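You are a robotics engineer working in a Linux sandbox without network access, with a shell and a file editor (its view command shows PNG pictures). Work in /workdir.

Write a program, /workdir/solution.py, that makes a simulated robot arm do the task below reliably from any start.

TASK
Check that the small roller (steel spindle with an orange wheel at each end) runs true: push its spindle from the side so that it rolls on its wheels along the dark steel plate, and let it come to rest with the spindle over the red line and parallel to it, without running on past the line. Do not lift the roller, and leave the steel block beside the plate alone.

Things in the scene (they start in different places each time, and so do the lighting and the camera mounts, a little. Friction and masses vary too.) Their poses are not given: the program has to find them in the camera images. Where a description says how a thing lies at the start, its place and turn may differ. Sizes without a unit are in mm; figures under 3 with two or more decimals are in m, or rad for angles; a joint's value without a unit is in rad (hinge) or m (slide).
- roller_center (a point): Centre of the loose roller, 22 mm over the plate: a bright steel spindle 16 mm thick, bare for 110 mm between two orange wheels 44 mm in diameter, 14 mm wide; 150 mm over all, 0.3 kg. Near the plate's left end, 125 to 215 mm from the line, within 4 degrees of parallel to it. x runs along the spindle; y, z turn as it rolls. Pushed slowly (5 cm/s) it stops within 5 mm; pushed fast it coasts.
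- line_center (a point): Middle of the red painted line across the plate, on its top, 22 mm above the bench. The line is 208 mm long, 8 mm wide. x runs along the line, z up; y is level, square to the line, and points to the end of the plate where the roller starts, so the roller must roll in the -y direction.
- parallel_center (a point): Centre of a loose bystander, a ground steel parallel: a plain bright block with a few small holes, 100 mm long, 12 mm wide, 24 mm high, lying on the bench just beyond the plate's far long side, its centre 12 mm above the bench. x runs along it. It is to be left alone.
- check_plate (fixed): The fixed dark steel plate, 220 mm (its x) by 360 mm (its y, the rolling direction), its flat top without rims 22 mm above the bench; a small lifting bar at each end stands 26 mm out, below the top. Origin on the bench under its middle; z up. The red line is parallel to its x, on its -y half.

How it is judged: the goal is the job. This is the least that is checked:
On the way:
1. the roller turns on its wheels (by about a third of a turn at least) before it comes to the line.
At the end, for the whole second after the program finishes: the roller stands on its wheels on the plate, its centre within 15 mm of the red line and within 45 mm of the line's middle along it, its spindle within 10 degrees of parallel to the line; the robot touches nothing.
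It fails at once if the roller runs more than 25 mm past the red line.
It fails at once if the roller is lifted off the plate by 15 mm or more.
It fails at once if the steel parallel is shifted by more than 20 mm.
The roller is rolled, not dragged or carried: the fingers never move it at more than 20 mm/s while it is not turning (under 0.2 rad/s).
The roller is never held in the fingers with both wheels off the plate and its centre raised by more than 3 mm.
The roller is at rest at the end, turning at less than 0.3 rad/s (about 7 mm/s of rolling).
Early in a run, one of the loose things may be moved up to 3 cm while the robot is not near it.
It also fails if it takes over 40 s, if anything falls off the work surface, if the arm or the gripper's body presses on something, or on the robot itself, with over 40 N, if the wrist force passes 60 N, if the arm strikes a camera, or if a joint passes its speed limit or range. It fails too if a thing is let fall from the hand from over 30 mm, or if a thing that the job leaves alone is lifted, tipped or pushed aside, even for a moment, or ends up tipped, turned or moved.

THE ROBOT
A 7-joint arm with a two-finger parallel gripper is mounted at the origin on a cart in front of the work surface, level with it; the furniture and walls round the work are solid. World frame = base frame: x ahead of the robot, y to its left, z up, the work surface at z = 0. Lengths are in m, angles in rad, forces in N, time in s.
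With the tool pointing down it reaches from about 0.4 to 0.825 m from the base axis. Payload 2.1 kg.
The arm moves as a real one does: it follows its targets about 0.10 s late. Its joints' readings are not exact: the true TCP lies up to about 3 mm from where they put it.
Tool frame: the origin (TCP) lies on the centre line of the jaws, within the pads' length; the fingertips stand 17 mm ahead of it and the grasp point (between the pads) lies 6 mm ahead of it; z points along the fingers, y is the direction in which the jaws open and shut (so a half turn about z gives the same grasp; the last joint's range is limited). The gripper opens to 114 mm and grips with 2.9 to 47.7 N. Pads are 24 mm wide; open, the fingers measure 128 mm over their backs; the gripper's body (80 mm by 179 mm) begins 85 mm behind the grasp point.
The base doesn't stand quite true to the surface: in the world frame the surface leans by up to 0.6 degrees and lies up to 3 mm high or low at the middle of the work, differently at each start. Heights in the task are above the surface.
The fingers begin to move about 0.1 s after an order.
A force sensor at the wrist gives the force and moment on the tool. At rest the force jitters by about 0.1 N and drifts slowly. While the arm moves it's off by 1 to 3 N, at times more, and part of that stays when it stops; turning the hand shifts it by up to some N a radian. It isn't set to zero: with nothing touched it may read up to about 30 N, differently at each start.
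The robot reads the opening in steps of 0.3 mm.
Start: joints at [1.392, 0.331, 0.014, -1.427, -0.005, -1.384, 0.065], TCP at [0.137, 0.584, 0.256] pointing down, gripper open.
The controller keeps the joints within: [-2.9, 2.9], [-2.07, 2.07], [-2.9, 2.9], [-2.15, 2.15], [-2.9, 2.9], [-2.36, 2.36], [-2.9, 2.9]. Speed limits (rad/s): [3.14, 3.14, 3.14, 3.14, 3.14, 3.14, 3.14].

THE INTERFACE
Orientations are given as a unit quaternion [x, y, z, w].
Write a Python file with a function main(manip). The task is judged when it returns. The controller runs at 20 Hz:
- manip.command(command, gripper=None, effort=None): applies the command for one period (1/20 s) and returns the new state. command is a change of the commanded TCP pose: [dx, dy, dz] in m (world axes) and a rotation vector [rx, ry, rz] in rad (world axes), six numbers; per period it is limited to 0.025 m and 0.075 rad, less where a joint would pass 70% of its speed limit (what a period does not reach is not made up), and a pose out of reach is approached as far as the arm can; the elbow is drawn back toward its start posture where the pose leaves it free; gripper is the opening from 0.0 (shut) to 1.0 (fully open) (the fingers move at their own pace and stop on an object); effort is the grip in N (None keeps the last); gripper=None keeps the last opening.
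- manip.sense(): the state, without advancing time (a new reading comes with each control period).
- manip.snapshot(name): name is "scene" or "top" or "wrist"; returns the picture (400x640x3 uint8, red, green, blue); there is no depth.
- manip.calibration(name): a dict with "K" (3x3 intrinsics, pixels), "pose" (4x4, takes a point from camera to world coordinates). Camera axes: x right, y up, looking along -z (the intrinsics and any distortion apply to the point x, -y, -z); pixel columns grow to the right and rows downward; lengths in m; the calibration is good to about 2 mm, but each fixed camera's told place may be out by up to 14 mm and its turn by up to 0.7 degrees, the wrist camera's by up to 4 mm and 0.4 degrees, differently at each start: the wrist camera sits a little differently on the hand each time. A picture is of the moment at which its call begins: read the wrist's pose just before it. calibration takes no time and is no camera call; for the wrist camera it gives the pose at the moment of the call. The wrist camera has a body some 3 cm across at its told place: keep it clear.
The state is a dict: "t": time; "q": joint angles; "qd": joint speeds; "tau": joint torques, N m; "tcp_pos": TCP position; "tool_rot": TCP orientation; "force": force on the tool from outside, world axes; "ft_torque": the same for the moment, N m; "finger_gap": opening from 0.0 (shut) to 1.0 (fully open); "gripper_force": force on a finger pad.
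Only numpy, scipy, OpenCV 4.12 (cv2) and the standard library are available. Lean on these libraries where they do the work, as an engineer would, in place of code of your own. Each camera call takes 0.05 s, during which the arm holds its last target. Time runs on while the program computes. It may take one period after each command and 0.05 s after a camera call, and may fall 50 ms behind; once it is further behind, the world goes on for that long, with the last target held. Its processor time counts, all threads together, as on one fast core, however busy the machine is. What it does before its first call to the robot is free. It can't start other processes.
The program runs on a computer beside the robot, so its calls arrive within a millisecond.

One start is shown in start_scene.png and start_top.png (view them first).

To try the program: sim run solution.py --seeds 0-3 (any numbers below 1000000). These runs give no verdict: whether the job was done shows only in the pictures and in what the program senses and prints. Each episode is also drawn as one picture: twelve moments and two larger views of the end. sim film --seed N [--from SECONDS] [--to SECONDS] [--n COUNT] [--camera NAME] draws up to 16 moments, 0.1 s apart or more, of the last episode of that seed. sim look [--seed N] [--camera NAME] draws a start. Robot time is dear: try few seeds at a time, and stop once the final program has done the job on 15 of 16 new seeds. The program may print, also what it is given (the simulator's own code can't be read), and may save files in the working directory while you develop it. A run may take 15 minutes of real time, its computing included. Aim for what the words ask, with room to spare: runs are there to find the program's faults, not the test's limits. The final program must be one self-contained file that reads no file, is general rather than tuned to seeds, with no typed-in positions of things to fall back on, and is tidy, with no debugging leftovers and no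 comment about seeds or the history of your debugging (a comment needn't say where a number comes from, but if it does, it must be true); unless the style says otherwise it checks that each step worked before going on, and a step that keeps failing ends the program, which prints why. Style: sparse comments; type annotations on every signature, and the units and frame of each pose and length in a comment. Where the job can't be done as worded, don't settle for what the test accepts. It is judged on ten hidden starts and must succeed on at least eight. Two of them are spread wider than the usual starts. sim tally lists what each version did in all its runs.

View /workdir/start_scene.png

View /workdir/start_top.png

```bash
cd /workdir; ls -la; sim --help; sim run --help; sim look --help
```

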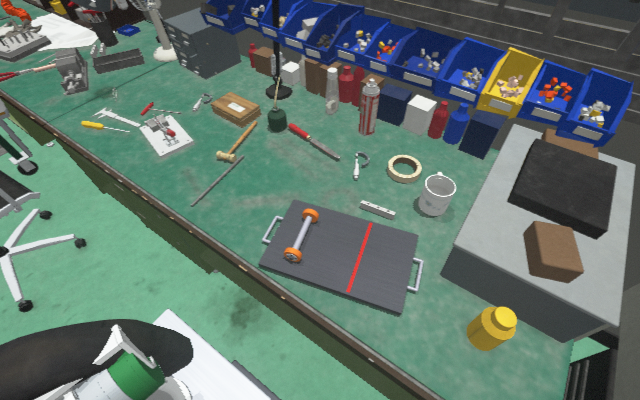

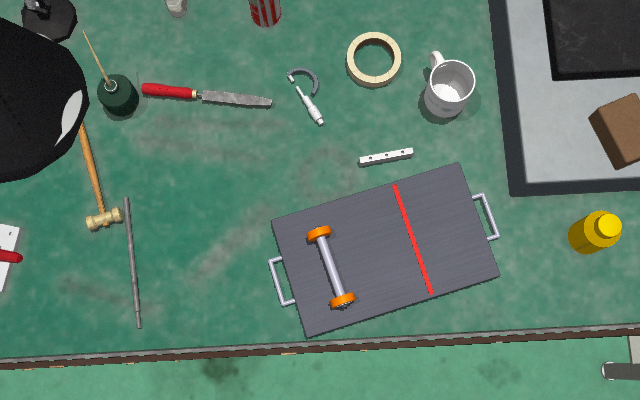

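```text
total 824
drwxr-xr-x  3 agent agent   4096 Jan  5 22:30 .
drwxr-xr-x 23 root  root    4096 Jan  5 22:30 ..
drwxr-xr-x  2 agent agent   4096 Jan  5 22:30 pics
-rw-r--r--  1 agent agent 433628 Jan  1  1970 start_scene.png
-rw-r--r--  1 agent agent 396437 Jan  1  1970 start_top.png
usage: sim [-h] {run,look,film,tally} ...

positional arguments:
  {run,look,film,tally}

options:
  -h, --help            show this help message and exit
usage: sim run [-h] [--seeds SEEDS] [--film] program

positional arguments:
  program

options:
  -h, --help     show this help message and exit
  --seeds SEEDS
  --film
usage: sim look [-h] [--seed SEED] [--camera CAMERA]

options:
  -h, --help       show this help message and exit
  --seed SEED
  --camera CAMERA
```

```bash
cd /workdir; cat > probe.py <<'E'
import numpy as np, cv2, pickle, time
def main(m):
    np.set_printoptions(precision=4,suppress=True)
    s=m.sense(); print(s)
    d={}
    for n in ("scene","top","wrist"):
        c=m.calibration(n); print(n,c); d[n]=(c,m.snapshot(n))
    cv2.imwrite('w0.png',d['wrist'][1][...,::-1])
    pickle.dump(d,open('d0.pkl','wb'))
E
sim run probe.py --seeds 0; for s in 1 2 3 4 5 6; do sim look --seed $s --camera top; done; ls . pics
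```

```text
seed 0: ran (1.45 s)
  peaks (forces smoothed over 0.04 s; joint_speed as a share of its limit): {'wrist_N': 0.04, 'joint_speed': 0.0}
  printed:
    {'t': 0.0, 'q': array([ 1.3918,  0.3348,  0.0173, -1.4273, -0.    , -1.3803,  0.0656]), 'qd': array([-0.0014, -0.0003, -0.0009,  0.0005,  0.0012,  0.002 ,  0.0001]), 'tau': array([ -0.0509, -19.373 ,  -0.8451,  12.4818,  -0.4377,  -0.0251,
             0.0677]), 'tcp_pos': array([0.1339, 0.5863, 0.2527]), 'tool_rot': array([ 0.783 ,  0.622 , -0.0022, -0.0018]), 'force': array([  4.18  ,   7.8947, -13.2148]), 'ft_torque': array([ 0.2056, -0.2577, -0.0903]), 'gripper_force': 0.0, 'finger_gap': 1.0000176149374669}
    scene {'K': array([[311.3323,   0.    , 325.1036],
           [  0.    , 311.3323, 199.4121],
           [  0.    ,   0.    ,   1.    ]]), 'pose': array([[ 0.5949,  0.6423, -0.4832,  0.153 ],
           [-0.8031,  0.4504, -0.39  , -0.3277],
           [-0.0329,  0.6202,  0.7838,  0.7163],
           [ 0.    ,  0.    ,  0.    ,  1.    ]])}
    top {'K': array([[745.1644,   0.    , 323.527 ],
           [  0.    , 745.1644, 207.4446],
           [  0.    ,   0.    ,   1.    ]]), 'pose': array([[-0.0103,  0.9802, -0.1979,  0.3287],
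           [-0.9999, -0.0111, -0.003 ,  0.0252],
           [-0.0052,  0.1979,  0.9802,  1.3522],
           [ 0.    ,  0.    ,  0.    ,  1.    ]])}
    wrist {'K': array([[306.7629,   0.    , 321.0706],
           [  0.    , 306.7629, 198.0966],
           [  0.    ,   0.    ,   1.    ]]), 'pose': array([[ 0.9742,  0.2181,  0.0585,  0.1456],
           [-0.2258,  0.947 ,  0.2286,  0.6547],
           [-0.0056, -0.2359,  0.9718,  0.4147],
           [ 0.    ,  0.    ,  0.    ,  1.    ]])}
1 run
picture: /workdir/pics/look_1.png
picture: /workdir/pics/look_2.png
picture: /workdir/pics/look_3.png
picture: /workdir/pics/look_4.png
picture: /workdir/pics/look_5.png
picture: /workdir/pics/look_6.png
.:
d0.pkl
pics
probe.py
start_scene.png
start_top.png
w0.png

pics:
look_1.png
look_2.png
look_3.png
look_4.png
look_5.png
look_6.png
```

```bash
cd /workdir; python3 -c "
import cv2,numpy as np
I=[cv2.imread(f'pics/look_{i}.png') for i in range(1,7)];print(I[0].shape)
cv2.imwrite('m.png',np.vstack([np.hstack(I[i:i+2]) for i in (0,2,4)]))"
```

View /workdir/m.png

View /workdir/w0.png

```text
(400, 640, 3)
```

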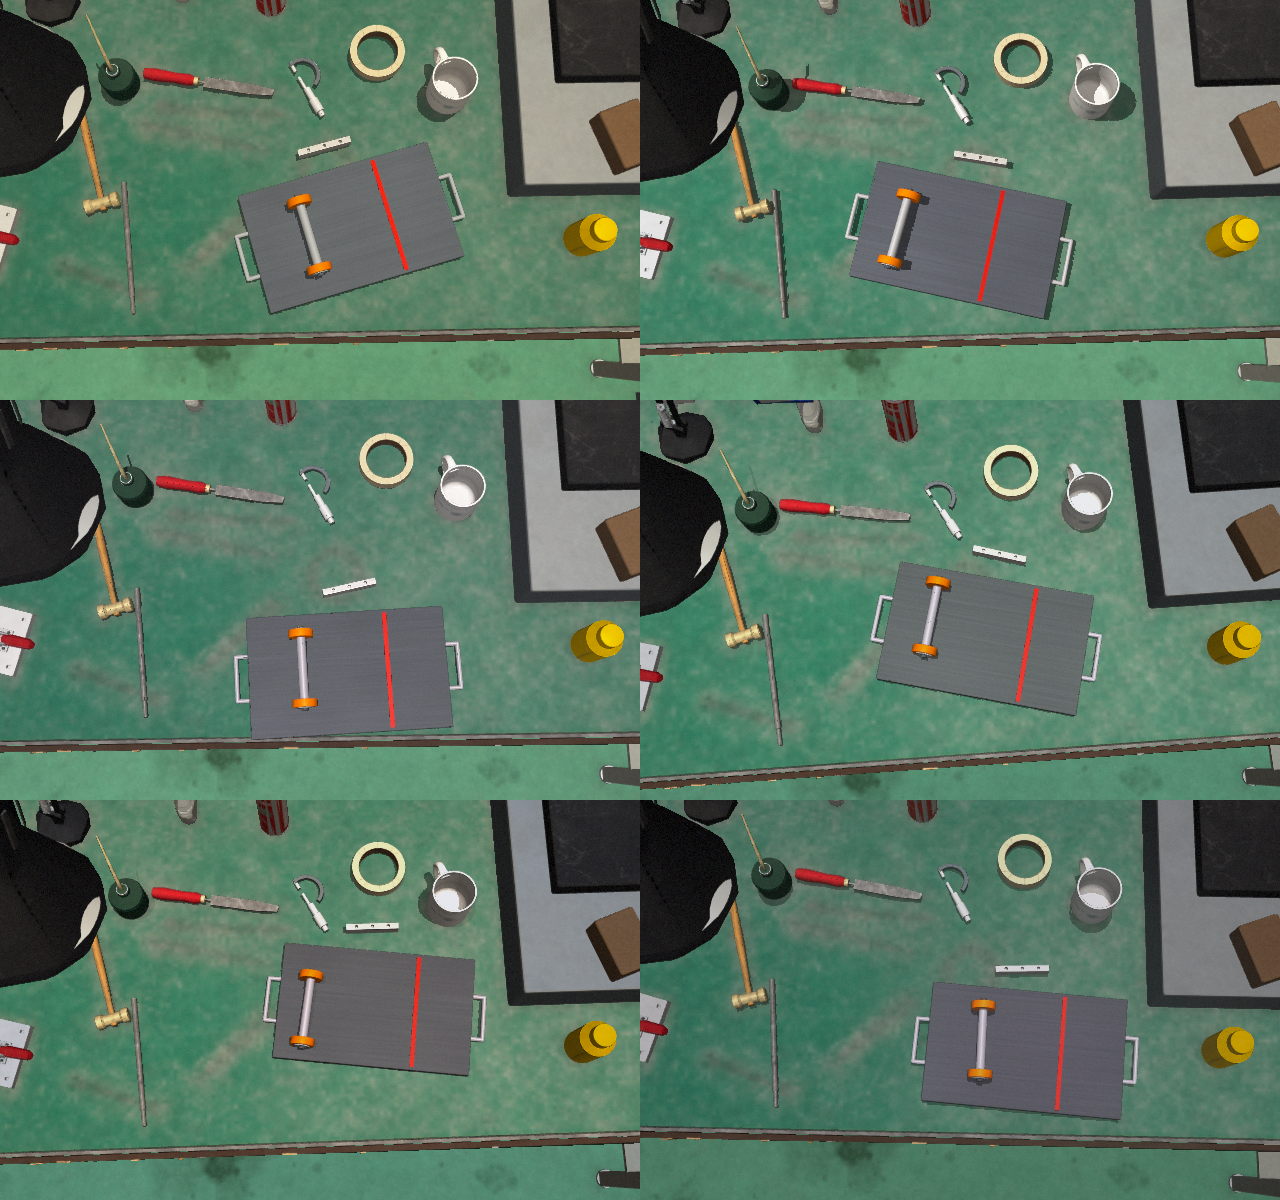

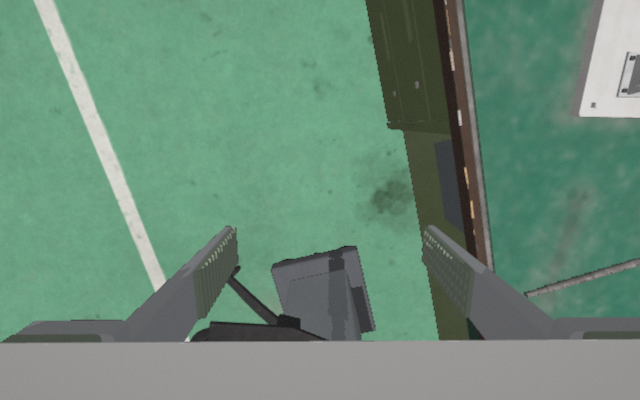

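```bash
cd /workdir; cat > solution.py <<'E'
"""Roll the roller onto the red line by pushing its spindle with the sides of both fingers.

The top camera finds the work; the wrist camera, leading the fingers, guides the push.
Lengths are in m, angles in rad and poses in the world frame unless a comment says otherwise.
"""
from dataclasses import dataclass
from itertools import combinations
from typing import Any, Callable, Optional

import cv2
import numpy as np
from scipy.optimize import least_squares
from scipy.spatial.transform import Rotation

PERIOD = 0.05  # s
ARM_LAG = 0.10  # s
UP = np.array([0.0, 0.0, 1.0])  # world frame

PLATE_Z = 0.022  # m above the bench
LINE_LENGTH = 0.208  # m
WHEEL_RADIUS = 0.022  # m
WHEEL_WIDTH = 0.014  # m
WHEEL_SPAN = 0.124  # m between the wheels' centres
SPINDLE_RADIUS = 0.008  # m
SPINDLE_Z = PLATE_Z + WHEEL_RADIUS  # m above the bench

FINGERTIP = 0.017  # m ahead of the TCP, tool z
PAD_HALF_WIDTH = 0.012  # m, tool x
OPENING = 0.5  # share of the full opening
PUSH_Z = PLATE_Z + 0.011 + FINGERTIP  # m, world z of the TCP: fingertips below the spindle
CLEAR_Z = 0.105  # m, world z of the TCP: fingertips above the wheels
SURVEY_Z = 0.17  # m, world z of the TCP
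SWING_RADIUS = 0.46  # m from the base axis, inside the things that stand on the bench
STANDOFF = 0.038  # m from the spindle's axis back to the TCP before the push
CONTACT = SPINDLE_RADIUS + PAD_HALF_WIDTH  # m, the same distance while pushing

TOUCH_SPEED = 0.012  # m/s
ROLL_SPEED = 0.030  # m/s
FINAL_SPEED = 0.005  # m/s
FORCE_LIMIT = 12.0  # N, change of the wrist force that counts as a collision
DEADLINE = 35.0  # s


class StepFailed(Exception):
    """A step did not work, and the program cannot go on."""


@dataclass
class Bar:
    """The roller or the line."""

    centre: np.ndarray  # m, world frame
    yaw: float  # rad about world z, from world x to the long axis

    @property
    def along(self) -> np.ndarray:
        return np.array([np.cos(self.yaw), np.sin(self.yaw), 0.0])

    @property
    def ahead(self) -> np.ndarray:
        """Rolling direction, to the robot's right: unit vector, world frame."""
        return np.cross(self.along, UP)


class View:
    """One picture with its calibration."""

    def __init__(self, manip: Any, camera: str) -> None:
        calibration = manip.calibration(camera)
        pose = np.asarray(calibration["pose"])  # camera to world, m
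        self.origin = pose[:3, 3]
        self.to_image = np.asarray(calibration["K"]) @ np.diag([1, -1, -1]) @ pose[:3, :3].T
        self.hsv = cv2.cvtColor(manip.snapshot(camera), cv2.COLOR_RGB2HSV)

    def project(self, points: np.ndarray) -> np.ndarray:
        """Pixels of points (m, world frame)."""
        image = (points - self.origin) @ self.to_image.T
        return image[..., :2] / image[..., 2:]

    def lift(self, pixels: np.ndarray, z: float) -> np.ndarray:
        """Points (m, world frame) where the pixels' rays reach the world height z (m)."""
        rays = np.c_[pixels, np.ones(len(pixels))] @ np.linalg.inv(self.to_image).T
        return self.origin + rays * (z - self.origin[2]) / rays[:, 2:]

    def red(self) -> np.ndarray:
        return (cv2.inRange(self.hsv, (0, 120, 80), (5, 255, 255))
                | cv2.inRange(self.hsv, (172, 120, 80), (180, 255, 255)))

    def orange(self) -> np.ndarray:
        return cv2.inRange(self.hsv, (7, 140, 50), (21, 255, 255))


def outlines(mask: np.ndarray) -> list[np.ndarray]:
    """Outlines (pixels) of the mask's blobs, without specks."""
    contours, _ = cv2.findContours(mask, cv2.RETR_EXTERNAL, cv2.CHAIN_APPROX_NONE)
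    return [c[:, 0].astype(np.float32) for c in contours if cv2.contourArea(c) > 30]


def axis_yaw(direction: np.ndarray) -> float:
    """Yaw (rad, world frame) of an axis, taken to point away from the robot."""
    return float((np.arctan2(direction[1], direction[0]) + np.pi / 2) % np.pi - np.pi / 2)


def find_line(view: View, z: float) -> Optional[Bar]:
    """The red stripe of the line's size, on a plate whose top is at the world height z (m)."""
    best, best_error = None, 0.025  # m of length
    for outline in outlines(view.red()):
        points = view.lift(outline, z)
        dx, dy, x, y = cv2.fitLine(points[:, :2].astype(np.float32), cv2.DIST_L2, 0, 0, 0).ravel()
        line = Bar(np.array([x, y, z]), axis_yaw(np.array([dx, dy])))
        along = (points - line.centre) @ line.along
        error = abs(np.ptp(along) - LINE_LENGTH)
        if error < best_error and np.ptp(points @ line.ahead) < 0.016:
            line.centre += line.along * (along.min() + along.max()) / 2
            best, best_error = line, error
    return best


def fit_roller(view: View, wheels: list[np.ndarray], guess: Bar) -> tuple[Bar, float]:
    """Fit two discs to the near and far wheels' outlines; return the pose and the misfit (m)."""
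    angles = np.linspace(0, 2 * np.pi, 32, endpoint=False)
    circle = np.c_[np.cos(angles), np.sin(angles)]
    extents = np.array([(wheel @ circle.T).max(axis=0) for wheel in wheels])
    faces = (np.array([[-1], [1]]) * WHEEL_SPAN + np.array([-1, 1]) * WHEEL_WIDTH) / 2

    def misfit(values: np.ndarray) -> np.ndarray:
        # values: centre (m, world frame), yaw (rad), blur of the outlines (pixels)
        roller = Bar(values[:3], values[3])
        rim = roller.centre + WHEEL_RADIUS * circle @ np.array([roller.ahead, UP])
        rims = (rim + faces[:, :, None, None] * roller.along).reshape(2, -1, 3)
        return ((view.project(rims) @ circle.T).max(axis=1) + values[4] - extents).ravel()

    fit = least_squares(misfit, [*guess.centre, guess.yaw, 0.0], method="lm", ftol=1e-3,
                        max_nfev=40)
    pixel = 0.01 / np.linalg.norm(
        view.project(guess.centre + 0.01 * guess.along) - view.project(guess.centre))  # m
    return Bar(fit.x[:3], fit.x[3]), float(np.sqrt(np.mean(fit.fun ** 2)) * pixel)


def find_roller(view: View, line: Bar) -> Optional[Bar]:
    """The pair of orange blobs on the plate that best fits the roller's wheels."""
    blobs = []
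    for outline in outlines(view.orange()):
        centre = view.lift(outline, SPINDLE_Z).mean(axis=0)
        offset = centre - line.centre
        if abs(offset @ line.along) < 0.14 and -0.31 < offset @ line.ahead < 0.06:
            blobs.append((centre, outline))
    blobs.sort(key=lambda blob: blob[0] @ line.along)
    best, best_error = None, 0.003  # m
    for (near, near_outline), (far, far_outline) in combinations(blobs, 2):
        if abs(np.linalg.norm(far - near) - WHEEL_SPAN) < 0.02:
            guess = Bar((near + far) / 2, axis_yaw(far - near))
            roller, error = fit_roller(view, [near_outline, far_outline], guess)
            if error < best_error:
                best, best_error = roller, error
    return best


def survey(manip: Any, camera: str) -> tuple[Bar, Bar]:
    """The roller and the line, both from one picture."""
    for _ in range(5):
        view = View(manip, camera)
        line = find_line(view, PLATE_Z)
        roller = line and find_roller(view, line)
        if roller and camera == "wrist":  # close enough to tell the plate's height
            line = find_line(view, roller.centre[2] - WHEEL_RADIUS)
        if roller and line:
            return roller, line
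        hold(manip, 0.2)
    raise StepFailed(f"the {camera} camera does not show both the roller and the line")


def locate_roller(manip: Any, line: Bar) -> Bar:
    """The roller in the wrist camera, once two pictures agree that it is at rest."""
    last = None
    for _ in range(8):
        hold(manip, 0.25)
        roller = find_roller(View(manip, "wrist"), line)
        if roller and last and np.linalg.norm((roller.centre - last.centre)[:2]) < 0.0007:
            return roller
        last = roller
    raise StepFailed("the wrist camera does not show the roller at rest")


def hold(manip: Any, seconds: float) -> None:
    for _ in range(round(seconds / PERIOD)):
        manip.command(np.zeros(6))


def hand_rotation(yaw: float) -> Rotation:
    """Tool to world: pointing down, jaws along the axis of this yaw (rad), camera ahead."""
    return Rotation.from_euler("xz", [np.pi, yaw - np.pi / 2])


class Arm:
    """Keeps the commanded TCP pose, and stops on an unexpected force near the work."""

    def __init__(self, manip: Any) -> None:
        state = manip.sense()
        self.manip = manip
        self.position = np.array(state["tcp_pos"])  # m, world frame
        self.rotation = Rotation.from_quat(state["tool_rot"])  # tool to world
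        self.rest_force: Optional[np.ndarray] = None  # N, world frame; None while unguarded

    def guard(self, on: bool) -> None:
        self.rest_force = np.array(self.manip.sense()["force"]) if on else None

    def step(self, position: np.ndarray, rotation: Rotation) -> None:
        """Command a nearby TCP pose (m, world frame) for one period."""
        turn = (rotation * self.rotation.inv()).as_rotvec()
        state = self.manip.command(np.r_[position - self.position, turn], gripper=OPENING)
        self.position, self.rotation = position, rotation
        if (self.rest_force is not None
                and np.linalg.norm(state["force"] - self.rest_force) > FORCE_LIMIT):
            raise StepFailed("the hand met an unexpected force")

    def follow(self, path: Callable[[float], np.ndarray], rotation: Rotation,
               seconds: float) -> None:
        """Ease along path(0..1) (m, world frame) while turning to the rotation."""
        start = self.rotation
        turn = (rotation * start.inv()).as_rotvec()
        for phase in np.linspace(0, np.pi, int(np.ceil(seconds / PERIOD)) + 1)[1:]:
            share = (1 - np.cos(phase)) / 2
            self.step(path(share), Rotation.from_rotvec(share * turn) * start)

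    def move(self, goal: np.ndarray, rotation: Rotation, speed: float) -> None:
        """Go straight to a TCP pose (m, world frame) at a mean speed (m/s); check the arrival."""
        for _ in range(3):
            start = self.position
            seconds = max(np.linalg.norm(goal - start) / speed,
                          (rotation * self.rotation.inv()).magnitude() / 0.6, 0.3)
            self.follow(lambda share: start + share * (goal - start), rotation, seconds)
            hold(self.manip, 0.25)
            state = self.manip.sense()
            position, reached = np.array(state["tcp_pos"]), Rotation.from_quat(state["tool_rot"])
            if (np.linalg.norm(position - goal) < 0.003
                    and (rotation * reached.inv()).magnitude() < 0.015):
                return
            self.position, self.rotation = position, reached
        raise StepFailed(f"the arm does not reach {np.round(goal, 3)}")

    def swing(self, goal: np.ndarray, rotation: Rotation) -> None:
        """Go round the base to a TCP pose (m, world frame), drawn in on the way."""
        ends = np.array([self.position, goal])
        radii, bearings = np.hypot(ends[:, 0], ends[:, 1]), np.arctan2(ends[:, 1], ends[:, 0])

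        def path(share: float) -> np.ndarray:
            radius = SWING_RADIUS + (radii - SWING_RADIUS) @ [(1 - share) ** 4, share ** 4]
            bearing = np.interp(share, [0, 1], bearings)
            return np.array([radius * np.cos(bearing), radius * np.sin(bearing),
                             np.interp(share ** 3, [0, 1], ends[:, 2])])

        self.follow(path, rotation, max(3.0, (rotation * self.rotation.inv()).magnitude() / 0.8))
        self.move(goal, rotation, 0.1)


def behind(roller: Bar, distance: float, z: float) -> np.ndarray:
    """The point (m, world frame) this far (m) behind the spindle's middle, at world height z."""
    return np.r_[(roller.centre - distance * roller.ahead)[:2], z]


def distance_to_go(roller: Bar, line: Bar) -> float:
    """How far (m) the roller's centre is short of the line."""
    return float((line.centre - roller.centre) @ line.ahead)


def push(arm: Arm, roller: Bar, line: Bar) -> None:
    """Meet the spindle gently, roll it along and ease off so that it stops over the line."""
    speed, misses = 0.0, 0
    while arm.manip.sense()["t"] < DEADLINE:
        tcp = arm.manip.sense()["tcp_pos"]
        seen = find_roller(View(arm.manip, "wrist"), line)
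        if seen: roller = seen
        gap = (roller.centre - tcp) @ roller.ahead
        rem = distance_to_go(roller, line)
        print(round(arm.manip.sense()["t"],2), bool(seen), np.round(roller.centre*1e3,1), 'yaw %.2f gap %.1f rem %.1f'%(np.degrees(roller.yaw-line.yaw),gap*1e3,rem*1e3), np.round(arm.manip.sense()["force"]-arm.rest_force,1))
        if rem < 0.001: return
        for _ in range(6):
            want = TOUCH_SPEED if gap > CONTACT+0.003 else np.clip(rem*1.0, FINAL_SPEED, ROLL_SPEED)
            speed = min(want, speed+0.015*PERIOD)
            arm.step(arm.position + roller.ahead*speed*PERIOD, arm.rotation)


def main(manip: Any) -> None:
    arm = Arm(manip)
    roller, line = survey(manip, "top"); print(roller,line)
    arm.swing(behind(roller, -distance_to_go(roller, line) / 4, SURVEY_Z), hand_rotation(line.yaw))
    roller, line = survey(manip, "wrist"); print(manip.sense()['t'],roller,line, manip.sense()['q'])
    arm.move(behind(roller, STANDOFF, CLEAR_Z), hand_rotation(line.yaw), 0.1)
    roller = locate_roller(manip, line); print(roller)
    arm.guard(True)
    arm.move(behind(roller, STANDOFF, PUSH_Z), hand_rotation(line.yaw), 0.05)
    push(arm, roller, line)
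    arm.move(arm.position-line.ahead*0.015, arm.rotation, 0.03)
    arm.move(np.r_[arm.position[:2],SURVEY_Z], arm.rotation, 0.1)
    roller = locate_roller(manip, line); print(roller, distance_to_go(roller,line))
E
cat > hook.txt <<'E'

_main = main
def main(manip):
    import pickle
    log=[]
    class M:
        def __getattr__(s,n): return getattr(manip,n)
        def snapshot(s,n):
            c=manip.calibration(n); st=manip.sense(); im=manip.snapshot(n); log.append((n,c,st,im)); return im
    tag='%04d'%(abs(manip.calibration('top')['pose'][0][3])*1e6%10000)
    print('tag',tag)
    try: _main(M())
    finally: pickle.dump(log,open('log_%s.pkl'%tag,'wb'))
E
cat solution.py hook.txt > dev.py; sim run dev.py --seeds 1
```

```text
seed 1: ran (21.7 s)
  peaks (forces smoothed over 0.04 s; joint_speed as a share of its limit): {'wrist_N': 0.61, 'joint_speed': 0.2}
  printed:
    tag 9418
    Bar(centre=array([0.50191107, 0.05016505, 0.03820138]), yaw=np.float64(0.27414891489335524)) Bar(centre=array([ 0.53838494, -0.0935484 ,  0.022     ]), yaw=0.2700849771499634)
    4.55 Bar(centre=array([0.51628761, 0.03320455, 0.05048779]), yaw=np.float64(0.3225390672200752)) Bar(centre=array([ 0.5546912 , -0.10585163,  0.02848779]), yaw=0.2816469669342041) [ 0.37483733  0.27261658 -0.3286263  -1.73344933  0.09550081 -1.15480038
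      1.32121875]
    Bar(centre=array([0.51599669, 0.03751304, 0.04611354]), yaw=np.float64(0.284677121446049))
    7.75 True [515.9  37.6  45.7] yaw 0.17 gap 37.0 rem 148.6 [ 0.2 -0.4  0.6]
    8.1 True [515.9  37.6  45.8] yaw 0.18 gap 36.5 rem 148.6 [ 0.2 -0.   0.7]
    8.45 True [515.9  37.6  45.8] yaw 0.16 gap 34.8 rem 148.6 [ 0.6  0.1 -0. ]
    8.8 True [515.8  37.6  45.8] yaw 0.15 gap 31.7 rem 148.6 [ 0.2  0.  -0. ]
    9.15 True [515.9  37.5  45.8] yaw 0.16 gap 28.2 rem 148.5 [ 0.4 -0.1  0.6]
    9.5 True [515.8  37.6  45.8] yaw 0.10 gap 24.6 rem 148.6 [ 0.3 -0.  -0.2]
    9.85 True [515.7  37.6  45.7] yaw 0.10 gap 20.9 rem 148.6 [-0.  -0.1  0.5]
    10.2 True [516.   36.5  45.9] yaw 0.11 gap 18.1 rem 147.5 [0.6 0.2 0.9]
    10.55 True [517.5  31.3  45.9] yaw 0.10 gap 18.1 rem 142.1 [ 0.3 -0.2 -0.2]
    10.9 True [519.3  24.8  45.9] yaw 0.11 gap 18.1 rem 135.4 [0.5 0.4 0.7]
    11.25 True [521.5  17.2  45.7] yaw 0.14 gap 18.1 rem 127.4 [0.6 0.1 0.5]
    11.6 True [523.8   8.8  45.7] yaw 0.09 gap 18.1 rem 118.7 [-0.4  0.3  0. ]
    11.95 True [5.263e+02 3.000e-01 4.570e+01] yaw 0.12 gap 18.1 rem 109.8 [ 0.7 -0.2  0.7]
    12.3 True [528.7  -8.5  45.7] yaw 0.10 gap 18.1 rem 100.7 [0.7 0.1 0.8]
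    12.65 True [531.2 -17.2  45.6] yaw 0.10 gap 18.1 rem 91.7 [0.3 0.6 1.1]
    13.0 True [533.7 -26.   45.7] yaw 0.11 gap 18.2 rem 82.5 [ 0.3 -0.8  0.8]
    13.35 True [536.1 -34.6  45.8] yaw 0.08 gap 18.2 rem 73.6 [0.8 0.2 0.1]
    13.7 True [538.5 -43.3  45.7] yaw 0.09 gap 18.1 rem 64.6 [ 0.2 -0.1 -0.7]
    14.05 True [541.  -52.1  45.7] yaw 0.09 gap 18.1 rem 55.5 [ 0.4 -0.3  0.7]
    14.4 True [543.5 -60.7  45.7] yaw 0.09 gap 18.1 rem 46.5 [0.1 0.3 0.6]
    14.75 True [546.  -69.3  45.7] yaw 0.10 gap 18.1 rem 37.5 [ 0.7  0.  -0.1]
    15.1 True [548.4 -78.   45.6] yaw 0.10 gap 18.1 rem 28.5 [-0.  -0.9  0.6]
    15.45 True [550.8 -86.7  45.7] yaw 0.06 gap 18.2 rem 19.5 [ 0.  -0.1  0.4]
    15.8 True [552.6 -93.1  45.7] yaw 0.06 gap 18.2 rem 12.8 [ 0.2  0.2 -0.5]
    16.15 True [553.8 -97.3  45.5] yaw 0.10 gap 18.1 rem 8.5 [0.1 0.  0.2]
    16.5 True [ 554.6 -100.    45.6] yaw 0.12 gap 18.1 rem 5.7 [ 0.  -0.1  0.1]
    16.85 True [ 555.1 -101.9   45.6] yaw 0.07 gap 18.2 rem 3.7 [0.1 0.2 0.1]
    17.2 True [ 555.5 -103.3   45.7] yaw 0.14 gap 18.1 rem 2.2 [ 0.1  0.4 -0. ]
    17.55 True [ 555.9 -104.7   45.6] yaw 0.13 gap 18.1 rem 0.7 [ 0.3  0.4 -0.1]
    Bar(centre=array([ 0.55648138, -0.1051623 ,  0.04602566]), yaw=np.float64(0.2862318401106648)) 0.00016460611012146672
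seed 1 drawn, picture: /workdir/pics/film_2_1.png
1 run
```

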